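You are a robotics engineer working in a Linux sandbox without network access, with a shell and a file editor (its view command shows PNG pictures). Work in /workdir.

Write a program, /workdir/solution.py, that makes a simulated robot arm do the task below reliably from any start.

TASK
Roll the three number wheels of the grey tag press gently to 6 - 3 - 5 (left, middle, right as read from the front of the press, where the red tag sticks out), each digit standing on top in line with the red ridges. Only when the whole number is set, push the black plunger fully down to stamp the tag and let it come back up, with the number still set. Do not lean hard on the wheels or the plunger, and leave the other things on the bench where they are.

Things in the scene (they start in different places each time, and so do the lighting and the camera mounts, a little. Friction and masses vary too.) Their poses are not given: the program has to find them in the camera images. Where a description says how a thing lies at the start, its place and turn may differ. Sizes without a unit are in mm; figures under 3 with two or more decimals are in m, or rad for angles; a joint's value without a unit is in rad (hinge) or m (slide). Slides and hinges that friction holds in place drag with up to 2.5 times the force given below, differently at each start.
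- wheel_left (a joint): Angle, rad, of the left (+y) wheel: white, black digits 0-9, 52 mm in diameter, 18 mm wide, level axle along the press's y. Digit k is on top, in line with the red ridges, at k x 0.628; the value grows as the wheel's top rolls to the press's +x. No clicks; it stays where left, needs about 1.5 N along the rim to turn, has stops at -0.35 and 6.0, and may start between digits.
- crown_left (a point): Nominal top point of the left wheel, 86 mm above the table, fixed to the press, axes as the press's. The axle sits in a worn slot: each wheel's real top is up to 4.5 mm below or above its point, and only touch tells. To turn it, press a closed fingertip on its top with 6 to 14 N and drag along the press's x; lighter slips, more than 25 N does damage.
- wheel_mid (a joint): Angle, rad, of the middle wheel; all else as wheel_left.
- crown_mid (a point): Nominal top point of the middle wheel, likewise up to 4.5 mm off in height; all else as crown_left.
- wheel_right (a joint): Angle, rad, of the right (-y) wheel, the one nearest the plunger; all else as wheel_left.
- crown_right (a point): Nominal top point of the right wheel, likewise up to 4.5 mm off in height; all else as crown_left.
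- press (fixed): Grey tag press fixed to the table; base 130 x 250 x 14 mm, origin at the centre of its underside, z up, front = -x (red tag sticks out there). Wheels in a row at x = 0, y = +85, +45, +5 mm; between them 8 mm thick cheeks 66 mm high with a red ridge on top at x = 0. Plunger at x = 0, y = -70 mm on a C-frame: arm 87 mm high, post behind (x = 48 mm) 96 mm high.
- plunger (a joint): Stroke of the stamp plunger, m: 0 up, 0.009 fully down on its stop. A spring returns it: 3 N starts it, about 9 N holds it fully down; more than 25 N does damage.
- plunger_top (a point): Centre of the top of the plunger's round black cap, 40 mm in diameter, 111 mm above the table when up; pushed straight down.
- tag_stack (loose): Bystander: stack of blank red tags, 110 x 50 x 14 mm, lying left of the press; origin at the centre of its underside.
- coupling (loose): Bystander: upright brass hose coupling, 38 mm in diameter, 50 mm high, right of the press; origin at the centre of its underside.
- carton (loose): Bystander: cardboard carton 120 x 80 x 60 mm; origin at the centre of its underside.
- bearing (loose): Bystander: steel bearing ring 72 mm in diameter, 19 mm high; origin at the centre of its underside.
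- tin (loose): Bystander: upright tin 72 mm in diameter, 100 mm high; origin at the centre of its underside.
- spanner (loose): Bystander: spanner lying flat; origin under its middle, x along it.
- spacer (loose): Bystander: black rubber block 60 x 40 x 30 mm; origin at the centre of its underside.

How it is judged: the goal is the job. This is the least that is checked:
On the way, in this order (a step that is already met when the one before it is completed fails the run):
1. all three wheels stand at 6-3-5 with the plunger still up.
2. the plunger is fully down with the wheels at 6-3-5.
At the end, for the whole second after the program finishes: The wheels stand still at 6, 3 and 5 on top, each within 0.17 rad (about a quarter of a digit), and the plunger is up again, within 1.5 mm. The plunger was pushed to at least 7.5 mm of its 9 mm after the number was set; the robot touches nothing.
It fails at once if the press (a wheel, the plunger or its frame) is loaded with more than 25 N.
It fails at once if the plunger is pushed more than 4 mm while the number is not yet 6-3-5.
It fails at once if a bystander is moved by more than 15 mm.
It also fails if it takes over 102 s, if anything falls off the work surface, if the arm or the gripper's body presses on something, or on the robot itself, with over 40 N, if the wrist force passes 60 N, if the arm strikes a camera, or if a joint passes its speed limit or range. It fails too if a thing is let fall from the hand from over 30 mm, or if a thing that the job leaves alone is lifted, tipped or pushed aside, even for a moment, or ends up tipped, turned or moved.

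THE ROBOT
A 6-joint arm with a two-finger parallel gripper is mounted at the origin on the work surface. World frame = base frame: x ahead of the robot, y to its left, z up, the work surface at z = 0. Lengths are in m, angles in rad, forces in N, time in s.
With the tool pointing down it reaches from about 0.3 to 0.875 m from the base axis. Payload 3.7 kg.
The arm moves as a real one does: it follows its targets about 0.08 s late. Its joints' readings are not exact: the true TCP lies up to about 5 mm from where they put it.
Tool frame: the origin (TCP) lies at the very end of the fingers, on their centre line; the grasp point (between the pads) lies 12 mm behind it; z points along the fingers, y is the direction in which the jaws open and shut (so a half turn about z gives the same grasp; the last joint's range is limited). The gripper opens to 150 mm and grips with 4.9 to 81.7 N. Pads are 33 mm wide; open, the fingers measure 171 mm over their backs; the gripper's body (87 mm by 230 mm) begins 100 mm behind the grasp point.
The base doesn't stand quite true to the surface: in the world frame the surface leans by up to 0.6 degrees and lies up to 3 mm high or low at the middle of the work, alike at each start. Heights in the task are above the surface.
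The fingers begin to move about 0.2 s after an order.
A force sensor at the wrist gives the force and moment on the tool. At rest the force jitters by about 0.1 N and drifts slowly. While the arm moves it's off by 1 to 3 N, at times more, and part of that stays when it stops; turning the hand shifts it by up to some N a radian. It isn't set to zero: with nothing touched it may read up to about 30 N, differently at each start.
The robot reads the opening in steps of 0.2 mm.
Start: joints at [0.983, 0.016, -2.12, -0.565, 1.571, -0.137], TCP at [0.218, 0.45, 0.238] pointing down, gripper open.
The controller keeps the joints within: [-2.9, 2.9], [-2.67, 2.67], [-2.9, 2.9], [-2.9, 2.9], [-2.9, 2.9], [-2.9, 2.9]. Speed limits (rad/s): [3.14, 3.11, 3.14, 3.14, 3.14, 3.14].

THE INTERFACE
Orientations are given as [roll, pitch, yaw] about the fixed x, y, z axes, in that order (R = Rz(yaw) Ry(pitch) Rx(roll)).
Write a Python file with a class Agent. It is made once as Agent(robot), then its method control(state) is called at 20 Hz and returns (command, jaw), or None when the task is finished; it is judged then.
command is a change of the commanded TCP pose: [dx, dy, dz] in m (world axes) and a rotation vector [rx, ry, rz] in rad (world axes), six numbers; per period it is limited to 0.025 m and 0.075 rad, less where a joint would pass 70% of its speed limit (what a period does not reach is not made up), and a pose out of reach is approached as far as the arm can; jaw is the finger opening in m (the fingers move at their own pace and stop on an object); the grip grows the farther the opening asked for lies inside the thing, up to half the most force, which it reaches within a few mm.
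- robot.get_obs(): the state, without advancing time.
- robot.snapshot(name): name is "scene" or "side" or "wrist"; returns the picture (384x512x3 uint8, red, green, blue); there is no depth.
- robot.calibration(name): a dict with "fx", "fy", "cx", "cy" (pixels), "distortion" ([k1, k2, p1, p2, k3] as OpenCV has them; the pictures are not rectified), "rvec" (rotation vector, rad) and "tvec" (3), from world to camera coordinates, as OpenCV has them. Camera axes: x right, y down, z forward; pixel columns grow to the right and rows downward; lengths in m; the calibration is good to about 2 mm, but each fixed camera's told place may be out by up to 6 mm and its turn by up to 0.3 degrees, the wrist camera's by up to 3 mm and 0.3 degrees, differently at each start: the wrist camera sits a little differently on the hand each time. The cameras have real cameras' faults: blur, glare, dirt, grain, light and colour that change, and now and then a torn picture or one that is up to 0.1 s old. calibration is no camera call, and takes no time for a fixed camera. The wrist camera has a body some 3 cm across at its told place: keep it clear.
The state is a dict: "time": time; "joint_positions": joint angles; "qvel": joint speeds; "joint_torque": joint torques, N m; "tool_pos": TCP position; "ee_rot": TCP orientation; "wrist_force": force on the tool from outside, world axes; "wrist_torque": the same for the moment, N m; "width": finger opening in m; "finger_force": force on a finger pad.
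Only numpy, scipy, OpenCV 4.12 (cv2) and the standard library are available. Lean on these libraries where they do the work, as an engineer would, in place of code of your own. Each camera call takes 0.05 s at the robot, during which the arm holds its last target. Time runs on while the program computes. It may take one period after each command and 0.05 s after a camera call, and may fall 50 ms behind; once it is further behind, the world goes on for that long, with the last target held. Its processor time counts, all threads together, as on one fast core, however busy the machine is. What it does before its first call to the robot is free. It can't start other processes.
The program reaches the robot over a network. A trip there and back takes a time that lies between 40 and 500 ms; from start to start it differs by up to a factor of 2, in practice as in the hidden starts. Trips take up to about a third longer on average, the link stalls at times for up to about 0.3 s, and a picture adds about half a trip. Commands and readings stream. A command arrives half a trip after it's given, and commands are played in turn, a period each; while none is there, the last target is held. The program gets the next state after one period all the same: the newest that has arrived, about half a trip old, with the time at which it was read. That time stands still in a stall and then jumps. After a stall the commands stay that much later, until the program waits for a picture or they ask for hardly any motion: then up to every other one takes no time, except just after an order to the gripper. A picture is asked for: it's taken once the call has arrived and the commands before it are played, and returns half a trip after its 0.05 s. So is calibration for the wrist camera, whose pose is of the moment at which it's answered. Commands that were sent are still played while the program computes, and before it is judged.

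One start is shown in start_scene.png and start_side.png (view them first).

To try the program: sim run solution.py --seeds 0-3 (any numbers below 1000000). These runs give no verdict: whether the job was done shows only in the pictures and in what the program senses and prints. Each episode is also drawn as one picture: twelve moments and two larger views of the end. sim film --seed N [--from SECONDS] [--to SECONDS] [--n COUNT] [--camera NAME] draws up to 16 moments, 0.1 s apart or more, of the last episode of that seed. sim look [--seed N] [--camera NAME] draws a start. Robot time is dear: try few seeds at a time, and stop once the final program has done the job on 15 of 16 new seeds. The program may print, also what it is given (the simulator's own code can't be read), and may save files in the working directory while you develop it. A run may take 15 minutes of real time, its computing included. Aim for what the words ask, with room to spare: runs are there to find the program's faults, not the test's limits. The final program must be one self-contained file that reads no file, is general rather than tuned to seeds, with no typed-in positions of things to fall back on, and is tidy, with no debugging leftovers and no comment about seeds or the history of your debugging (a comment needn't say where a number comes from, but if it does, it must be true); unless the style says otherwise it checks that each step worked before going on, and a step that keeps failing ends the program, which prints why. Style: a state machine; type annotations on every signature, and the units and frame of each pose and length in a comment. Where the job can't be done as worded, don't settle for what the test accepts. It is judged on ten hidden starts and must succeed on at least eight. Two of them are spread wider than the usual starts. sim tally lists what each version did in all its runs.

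View /workdir/start_scene.png

View /workdir/start_side.png

```bash
cd /workdir; ls -la; sim --help; sim run --help; sim look --help; sim film --help; nproc; python3 -c "import cv2,scipy,sys;print(cv2.__version__,scipy.__version__,sys.version)"; pip list 2>/dev/null
```

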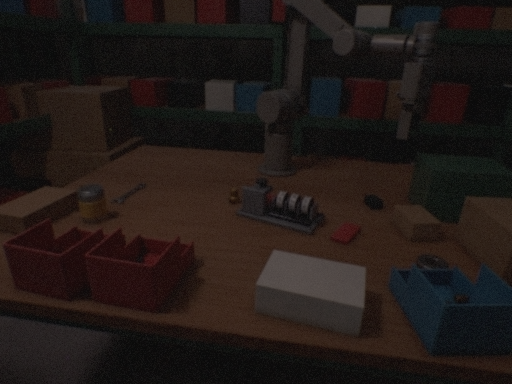

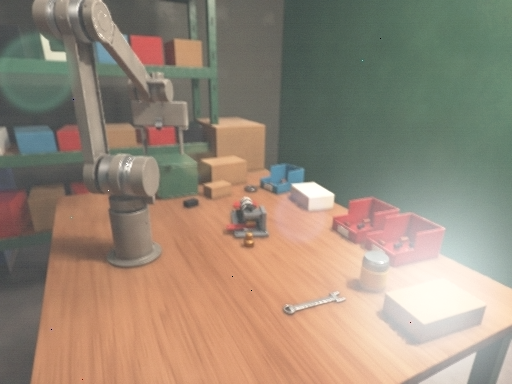

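```text
total 560
drwxr-xr-x  3 agent agent   4096 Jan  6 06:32 .
drwxr-xr-x 23 root  root    4096 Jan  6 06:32 ..
drwxr-xr-x  2 agent agent   4096 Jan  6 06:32 pics
-rw-r--r--  1 agent agent 292677 Jan  1  1970 start_scene.png
-rw-r--r--  1 agent agent 263047 Jan  1  1970 start_side.png
usage: sim [-h] {run,look,film,tally} ...

positional arguments:
  {run,look,film,tally}

options:
  -h, --help            show this help message and exit
usage: sim run [-h] [--seeds SEEDS] [--film] program

positional arguments:
  program

options:
  -h, --help     show this help message and exit
  --seeds SEEDS
  --film
usage: sim look [-h] [--seed SEED] [--camera CAMERA]

options:
  -h, --help       show this help message and exit
  --seed SEED
  --camera CAMERA
usage: sim film [-h] [--seed SEED] [--from START] [--to STOP] [--n N]
                [--camera CAMERA]

options:
  -h, --help       show this help message and exit
  --seed SEED
  --from START
  --to STOP
  --n N
  --camera CAMERA
4
4.12.0 1.16.1 3.13.15 (main, Aug  5 2026, 12:25:43) [GCC 15.3.0]
```

```bash
cd /workdir; sim look --seed 0 --camera wrist; sim look --seed 1; sim look --seed 2 --camera scene; ls pics; sim tally
```

```text
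picture: /workdir/pics/look_1.png
picture: /workdir/pics/look_2.png
picture: /workdir/pics/look_3.png
look_1.png
look_2.png
look_3.png
no runs yet
```

View /workdir/pics/look_1.png

View /workdir/pics/look_2.png

View /workdir/pics/look_3.png

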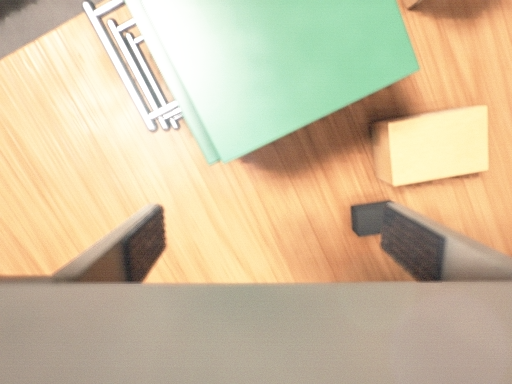

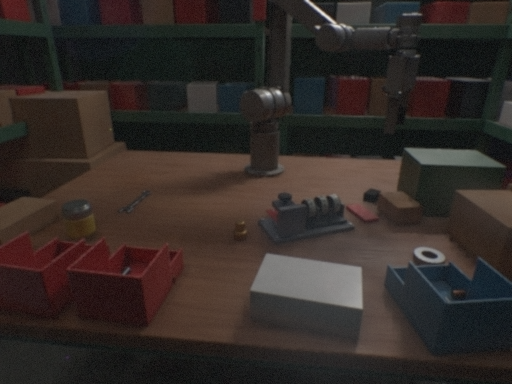

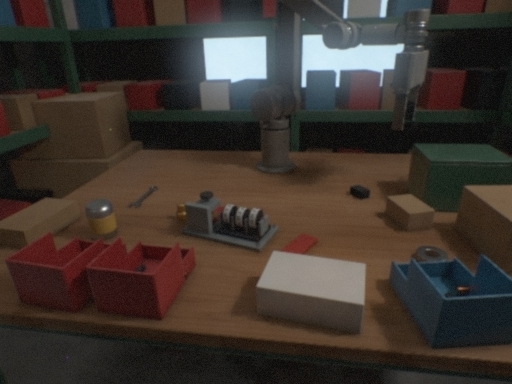

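```bash
cd /workdir; mkdir -p d; cat > probe.py <<'E'
import numpy as np, cv2, pickle, time
from scipy.spatial.transform import Rotation as R
class Agent:
    def __init__(s, robot):
        s.r=robot; s.g=s.run()
    def control(s, st):
        s.st=st
        return next(s.g,None)
    def run(s):
        st=s.st; print(st)
        for n in ("scene","side","wrist"):
            c=s.r.calibration(n); print(n,c)
            Rc=R.from_rotvec(c['rvec']).as_matrix(); p=-Rc.T@np.array(c['tvec']); print('pos',p)
            if n=='wrist':
                Rt=R.from_euler('xyz',st['ee_rot']).as_matrix()
                print('in tool',Rt.T@(p-st['tool_pos']),'\n',Rt.T@Rc.T)
        yield np.zeros(6),0.15
E
sim run probe.py --seeds 0
```

```text
seed 0: ran (1.61 s)
  peaks (forces smoothed over 0.04 s; joint_speed as a share of its limit): {'wrist_N': 0.04, 'joint_speed': 0.0}
  printed:
    {'time': 0.0, 'joint_positions': array([ 0.98319307,  0.01616445, -2.12045746, -0.56427673,  1.57079608,
           -0.13681173]), 'qvel': array([ 1.37237230e-03, -2.97138758e-03, -2.91862602e-03, -1.45119300e-03,
           -2.72647771e-03, -8.60638816e-05]), 'joint_torque': array([ 1.71852283e-01, -2.10750764e+01,  1.67070306e+01, -4.81335157e+00,
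           -9.10759939e-04,  2.58726795e-02]), 'tool_pos': array([0.21751694, 0.44959881, 0.23788433]), 'ee_rot': array([-3.14138166e+00,  1.53441301e-03,  1.12000497e+00]), 'wrist_force': array([  3.62219194,   6.92640876, -11.59947327]), 'wrist_torque': array([ 0.16235396, -0.21074149, -0.07394798]), 'finger_force': 0.0, 'width': 0.150017}
    scene {'fx': 343.84000000000003, 'fy': 343.68000000000006, 'cx': 256.3, 'cy': 191.82, 'distortion': array([-0.028 ,  0.0185,  0.    ,  0.    ,  0.    ]), 'rvec': array([ 1.41518256,  1.6372152 , -1.05297135]), 'tvec': array([ 0.05460035, -0.10507937,  1.48345973])}
    pos [1.39151691 0.13686751 0.50953274]
    side {'fx': 327.36, 'fy': 327.36, 'cx': 257.98, 'cy': 202.62, 'distortion': array([0.0384, 0.    , 0.    , 0.    , 0.    ]), 'rvec': array([ 1.91019497, -0.45292355,  0.32763114]), 'tvec': array([-0.41488042,  0.15073795,  1.09635422])}
    pos [-0.07912573 -1.04266569  0.55084267]
    wrist {'fx': 312.49600000000004, 'fy': 311.656, 'cx': 249.044, 'cy': 191.284, 'distortion': array([-0.05347,  0.06018,  0.00025,  0.00041, -0.01989]), 'rvec': array([-2.86412802,  0.6572648 ,  0.06953739]), 'tvec': array([0.01637948, 0.46127041, 0.55196758])}
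    pos [0.23199724 0.51558685 0.44503301]
    in tool [ 0.06538682 -0.01575951 -0.20724593] 
     [[-4.35464635e-04 -9.78835738e-01 -2.04647034e-01]
     [ 9.99999771e-01 -3.20195343e-04 -5.96372637e-04]
     [ 5.18223823e-04 -2.04647246e-01  9.78835653e-01]]
seed 0 drawn, picture: /workdir/pics/film_1_0.png
1 run
```

```bash
cd /workdir; cat > probe.py <<'E'
import numpy as np, cv2, pickle, time, os, glob
from scipy.spatial.transform import Rotation as R
def down(y): return R.from_euler('xyz',[np.pi,0,y])
class Agent:
    def __init__(s, robot):
        s.r=robot; s.g=s.run(); s.log=[]; s.pics=[]; s.jaw=0.15
    def control(s, st):
        s.st=st; s.log.append((st,getattr(s,'p',np.zeros(3)).copy()))
        c=next(s.g,None)
        if c is None:
            pickle.dump((s.log,s.pics),open('d/p%d.pkl'%len(glob.glob('d/p*.pkl')),'wb'))
        return c
    def move(s,p,yaw,T):
        p0=s.p.copy(); r0=s.q; dr=(down(yaw)*r0.inv()).as_rotvec(); n=int(T*20); a0=0
        for i in range(1,n+1):
            u=i/n; a=u*u*(3-2*u); d=(np.array(p)-p0)*(a-a0); s.p=s.p+d
            yield np.r_[d,dr*(a-a0)],s.jaw
            a0=a
        s.q=down(yaw)
    def wait(s,n):
        for i in range(n): yield np.zeros(6),s.jaw
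    def snap(s,n):
        t0=s.r.get_obs()['time']; im=s.r.snapshot(n); t1=s.r.get_obs()['time']; c=s.r.calibration(n); o=s.r.get_obs()
        print(n,t0,t1,o['time'],o['tool_pos'],s.p)
        s.pics.append((n,im,c,o))
    def run(s):
        s.p=s.st['tool_pos'].copy(); s.q=R.from_euler('xyz',s.st['ee_rot'])
        s.snap('scene'); s.snap('side')
        yield from s.move([0.48,0.03,0.26],0,2.5)
        yield from s.wait(6); s.snap('wrist')
        s.jaw=0
        yield from s.move([0.48,0.03,0.16],0,1.5)
        yield from s.wait(16); s.snap('wrist'); s.snap('scene'); s.snap('side')
        yield from s.wait(2)
E
sim run probe.py --seeds 0-2
cat > show.py <<'E'
import pickle,cv2,numpy as np,sys
rows=[]
for k in sys.argv[1:]:
    log,pics=pickle.load(open(f'd/p{k}.pkl','rb'))
    rows.append(np.hstack([p[1][:,:,::-1] for p in pics[2:4]]+[pics[5][1][:,:,::-1]]))
cv2.imwrite('v.png',np.vstack(rows))
E
python3 show.py 0 1 2
```

View /workdir/v.png

```text
seed 0: ran (8.82 s)
  peaks (forces smoothed over 0.04 s; joint_speed as a share of its limit): {'wrist_N': 0.57, 'joint_speed': 0.22}
  printed:
    scene 0.0 0.225 0.225 [0.2175181  0.44960337 0.2379669 ] [0.21751694 0.44959881 0.23788433]
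    side 0.225 0.55 0.55 [0.21751167 0.44960073 0.23796289] [0.21751694 0.44959881 0.23788433]
    wrist 3.35 3.675 3.8417 [0.48027054 0.03054533 0.26075103] [0.48 0.03 0.26]
    wrist 6.1583 6.4667 6.625 [0.48031522 0.03051209 0.16054708] [0.48 0.03 0.16]
    scene 6.625 6.9417 6.9417 [0.48031766 0.03050017 0.16054922] [0.48 0.03 0.16]
    side 6.9417 7.25 7.25 [0.48031664 0.03040975 0.16054176] [0.48 0.03 0.16]
seed 1: ran (8.16 s)
  peaks (forces smoothed over 0.04 s; joint_speed as a share of its limit): {'wrist_N': 0.56, 'joint_speed': 0.22}
  printed:
    scene 0.0 0.1583 0.1583 [0.21751304 0.44960812 0.23796901] [0.217513   0.44959847 0.23787935]
    side 0.1583 0.3833 0.3833 [0.21751366 0.44960116 0.23796273] [0.217513   0.44959847 0.23787935]
    wrist 3.1833 3.425 3.5417 [0.4802565  0.03054318 0.26073336] [0.48 0.03 0.26]
    wrist 5.8417 6.075 6.1917 [0.4803119  0.03051126 0.16054177] [0.48 0.03 0.16]
    scene 6.1917 6.4167 6.4167 [0.48030974 0.03051134 0.16054123] [0.48 0.03 0.16]
    side 6.4167 6.6417 6.6417 [0.48031047 0.03044462 0.16053932] [0.48 0.03 0.16]
seed 2: ran (8.42 s)
  peaks (forces smoothed over 0.04 s; joint_speed as a share of its limit): {'wrist_N': 0.56, 'joint_speed': 0.22}
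  printed:
    scene 0.0 0.1833 0.1833 [0.21751619 0.44960396 0.23796614] [0.2175112  0.44959933 0.23787992]
    side 0.1833 0.4333 0.4333 [0.2175141  0.44960321 0.23796499] [0.2175112  0.44959933 0.23787992]
    wrist 3.2333 3.5167 3.6583 [0.48027122 0.03054065 0.26075225] [0.48 0.03 0.26]
    wrist 5.9583 6.225 6.3667 [0.48031861 0.03050848 0.16054908] [0.48 0.03 0.16]
    scene 6.3667 6.6167 6.6167 [0.48031945 0.03050584 0.16054802] [0.48 0.03 0.16]
    side 6.6167 6.875 6.875 [0.48032113 0.03041447 0.16054388] [0.48 0.03 0.16]
seed 0 drawn, picture: /workdir/pics/film_4_0.png
seed 1 drawn, picture: /workdir/pics/film_4_1.png
seed 2 drawn, picture: /workdir/pics/film_4_2.png
3 run
```

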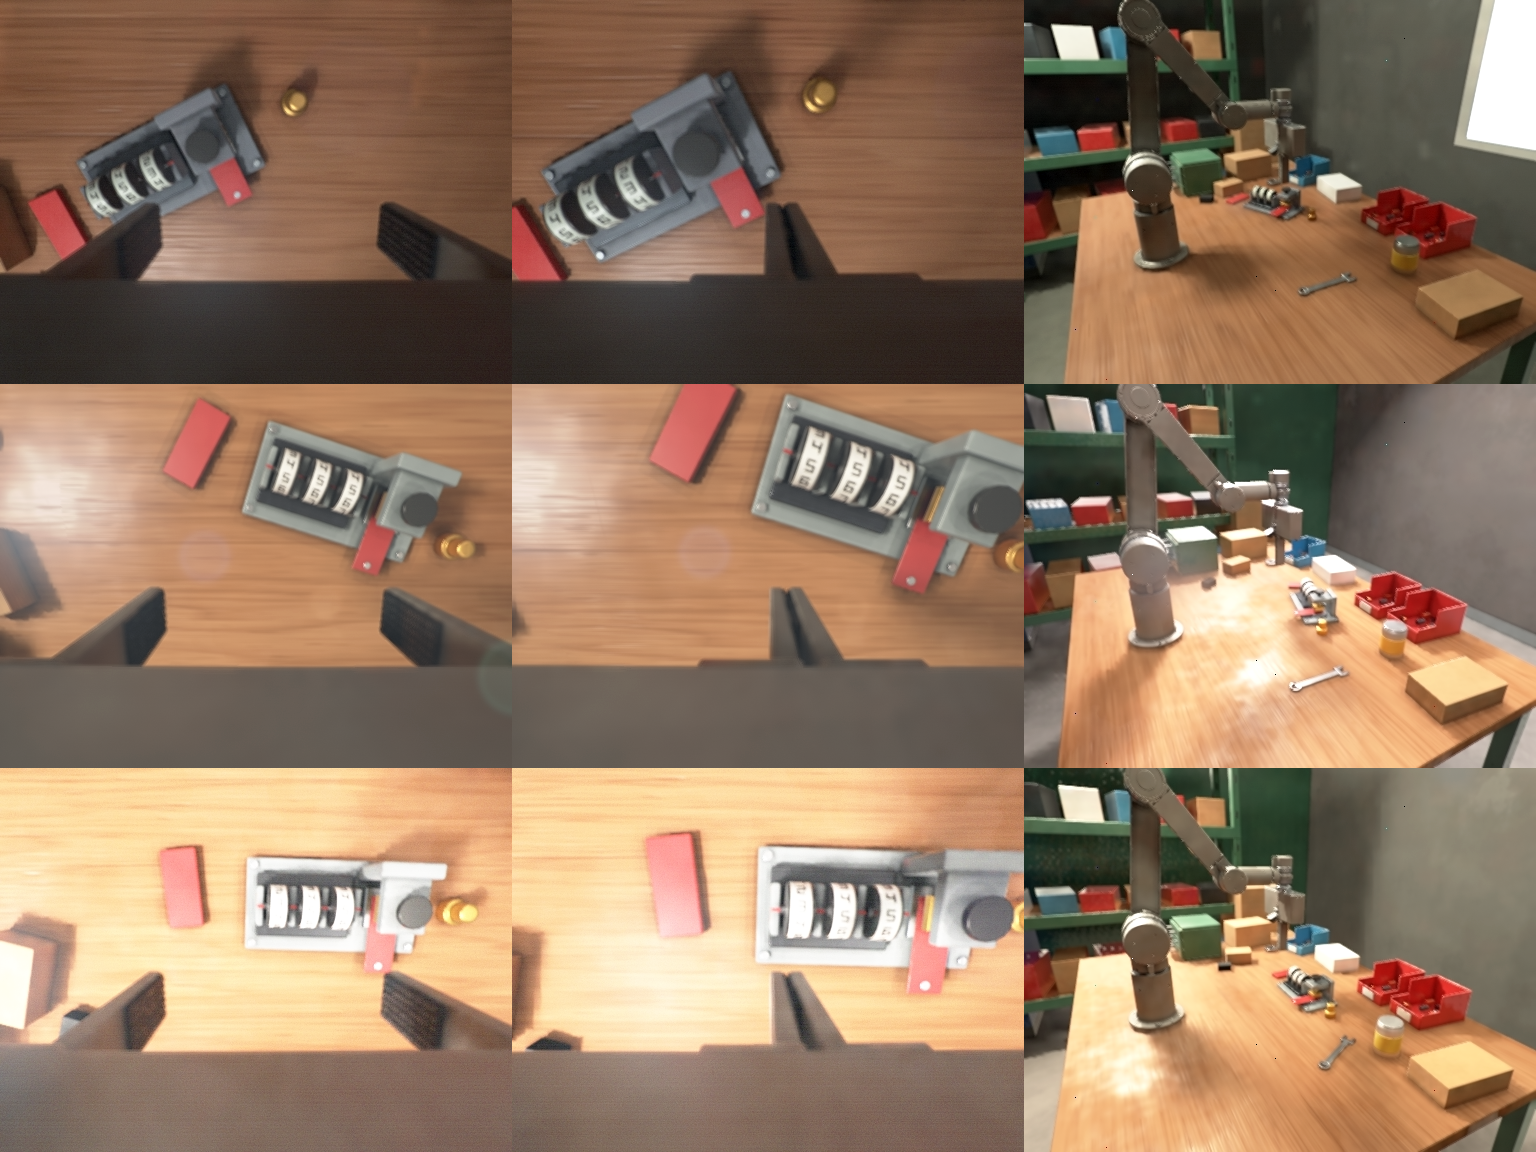

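```bash
cd /workdir; cat > z.py <<'E'
import pickle,cv2,numpy as np,sys
rows=[]
for k,(x,y) in enumerate([(10,60),(230,0),(230,50)]):
    log,pics=pickle.load(open(f'd/p{k}.pkl','rb'))
    rows.append(cv2.resize(pics[3][1][y:y+210,x:x+280,::-1],None,fx=3.2,fy=3.2,interpolation=cv2.INTER_CUBIC))
rows.append(cv2.resize(pics[3][1][170:380,150:430,::-1],None,fx=3.2,fy=3.2,interpolation=cv2.INTER_CUBIC))
cv2.imwrite('v.png',np.vstack([np.hstack(rows[:2]),np.hstack(rows[2:])]))
E
python3 z.py
```

View /workdir/v.png

View /workdir/pics/film_4_1.png

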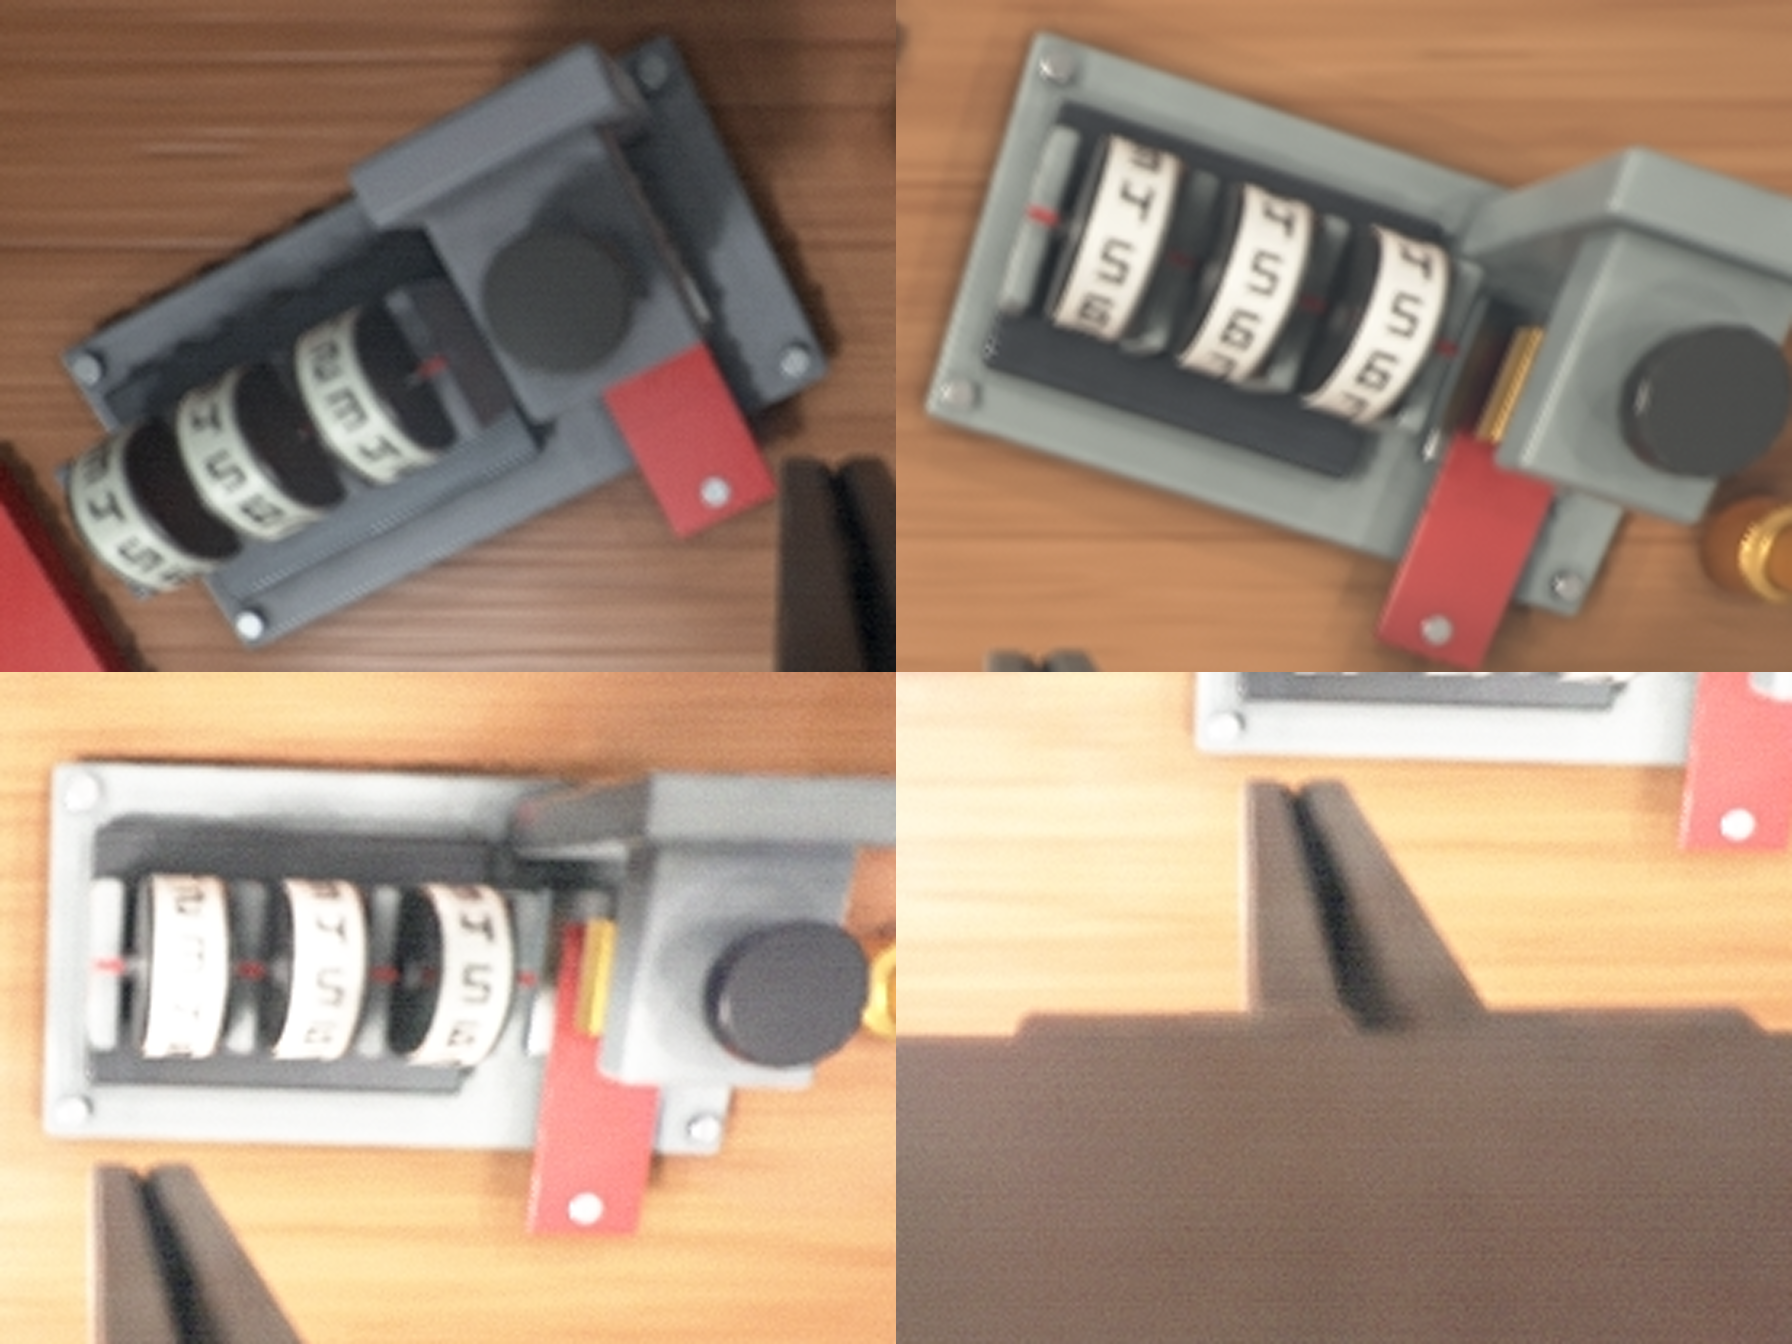

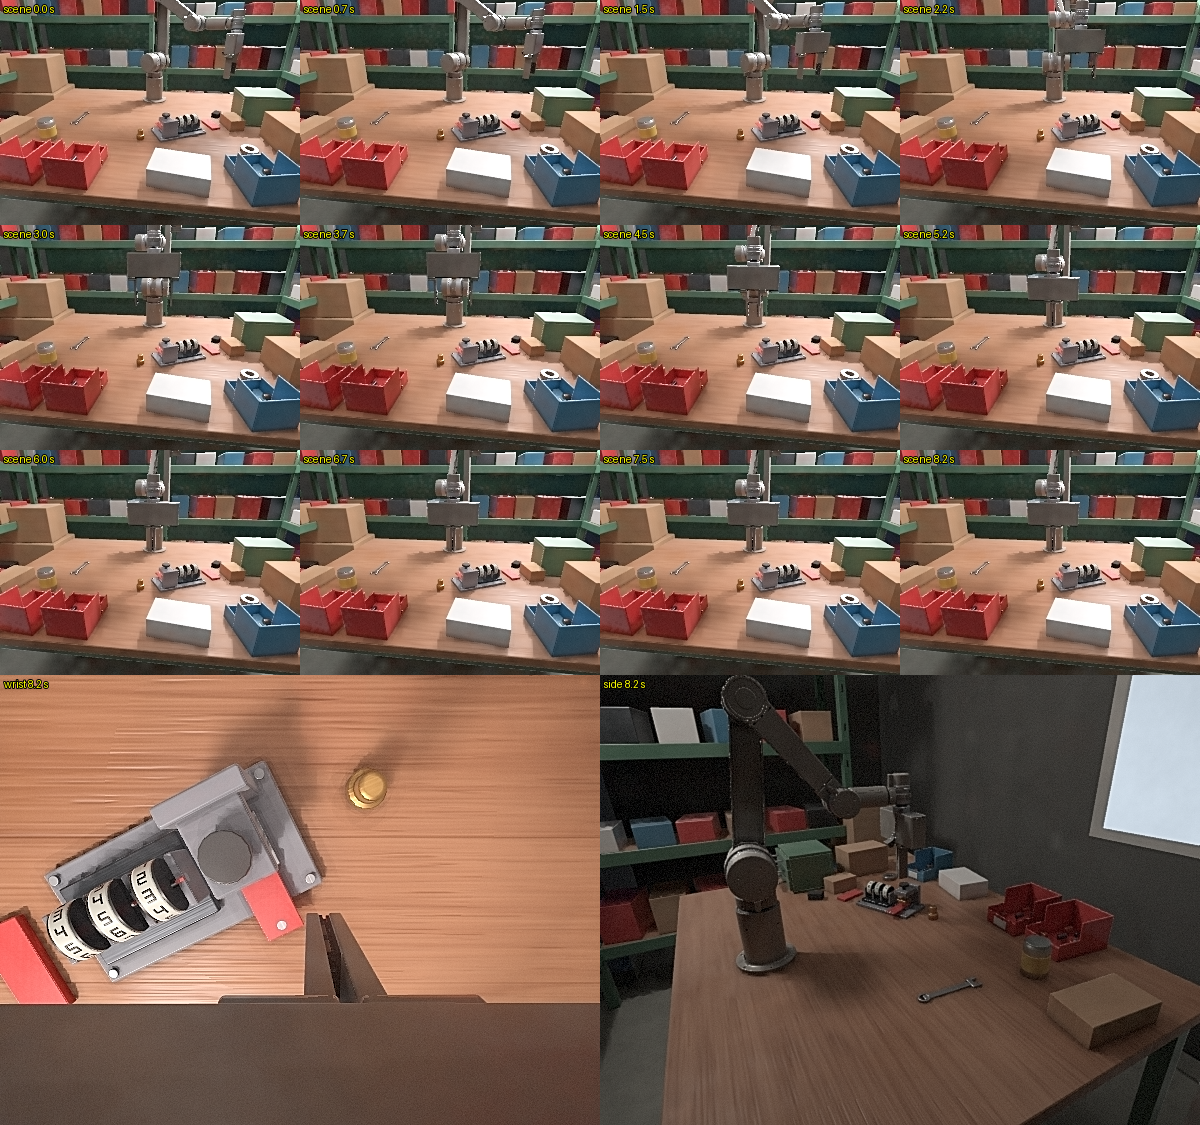

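```bash
cd /workdir; cat > geo.py <<'E'
import pickle,cv2,numpy as np,sys
from scipy.optimize import least_squares
from scipy.spatial.transform import Rotation as R
def proj(c,P):
    K=np.array([[c['fx'],0,c['cx']],[0,c['fy'],c['cy']],[0,0,1]])
    return cv2.projectPoints(np.ascontiguousarray(P,float).reshape(-1,3),c['rvec'],c['tvec'],K,c['distortion'])[0].reshape(-1,2)
def W(q,P):
    return np.array(P)*1e-3@R.from_euler('z',q[3]).as_matrix().T+q[:3]
obs={0:((10,60),(0,0),[((65,125,14),(60,358)),((-65,125,14),(245,648)),((65,-125,14),(668,35)),((-65,-125,14),(828,368)),((0,-70,111),(554,305))]),
1:((230,0),(896,0),[((65,125,14),(1037,32)),((-65,125,14),(924,410)),((-65,-125,14),(1577,614)),((0,-70,111),(1722,402))]),
2:((230,50),(0,672),[((65,125,14),(53,763)),((-65,125,14),(44,1137)),((-65,-125,14),(718,1154)),((0,-70,111),(796,994))])}
rows=[]
for k,(o,o2,L) in obs.items():
    log,pics=pickle.load(open(f'd/p{k}.pkl','rb')); _,im,c,st=pics[3]
    P=[l[0] for l in L]; uv=(np.array([l[1] for l in L])-o2+.5)/3.2-.5+o
    s=least_squares(lambda q:(proj(c,W(q,P))-uv).ravel(),[.5,0,0,0]); print(s.x,s.fun.round(1))
    row=[]
    for z in (14,66,90):
        X,Y=np.meshgrid(np.arange(80,-120,-.5),np.arange(140,-140,-.5),indexing='ij')
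        m=proj(c,W(s.x,np.stack([X,Y,0*X+z],-1).reshape(-1,3))).reshape(*X.shape,2).astype('f4')
        r=cv2.remap(im[:,:,::-1],m,None,cv2.INTER_CUBIC)
        r[::40,::4]=(0,255,0); r[::4,::40]=(0,255,0)
        row.append(r)
    rows.append(np.hstack(row))
cv2.imwrite('v.png',np.vstack(rows))
E
python3 geo.py
```

View /workdir/v.png

```text
[ 0.49248634  0.16471607 -0.00484865  0.45418806] [-0.1 -1.1  0.9  1.  -0.9  0.2  0.1  1.5  0.1 -1.1]
[ 5.68502038e-01 -8.05330256e-02 -5.12999617e-04 -2.96079903e-01] [ 0.6 -1.   0.3  1.3  0.5  1.4 -1.  -1.1]
[ 0.52892088 -0.0736761  -0.00091656 -0.0286123 ] [ 0.1 -0.  -0.1 -0.1  0.9  0.4 -0.6 -0.2]
```

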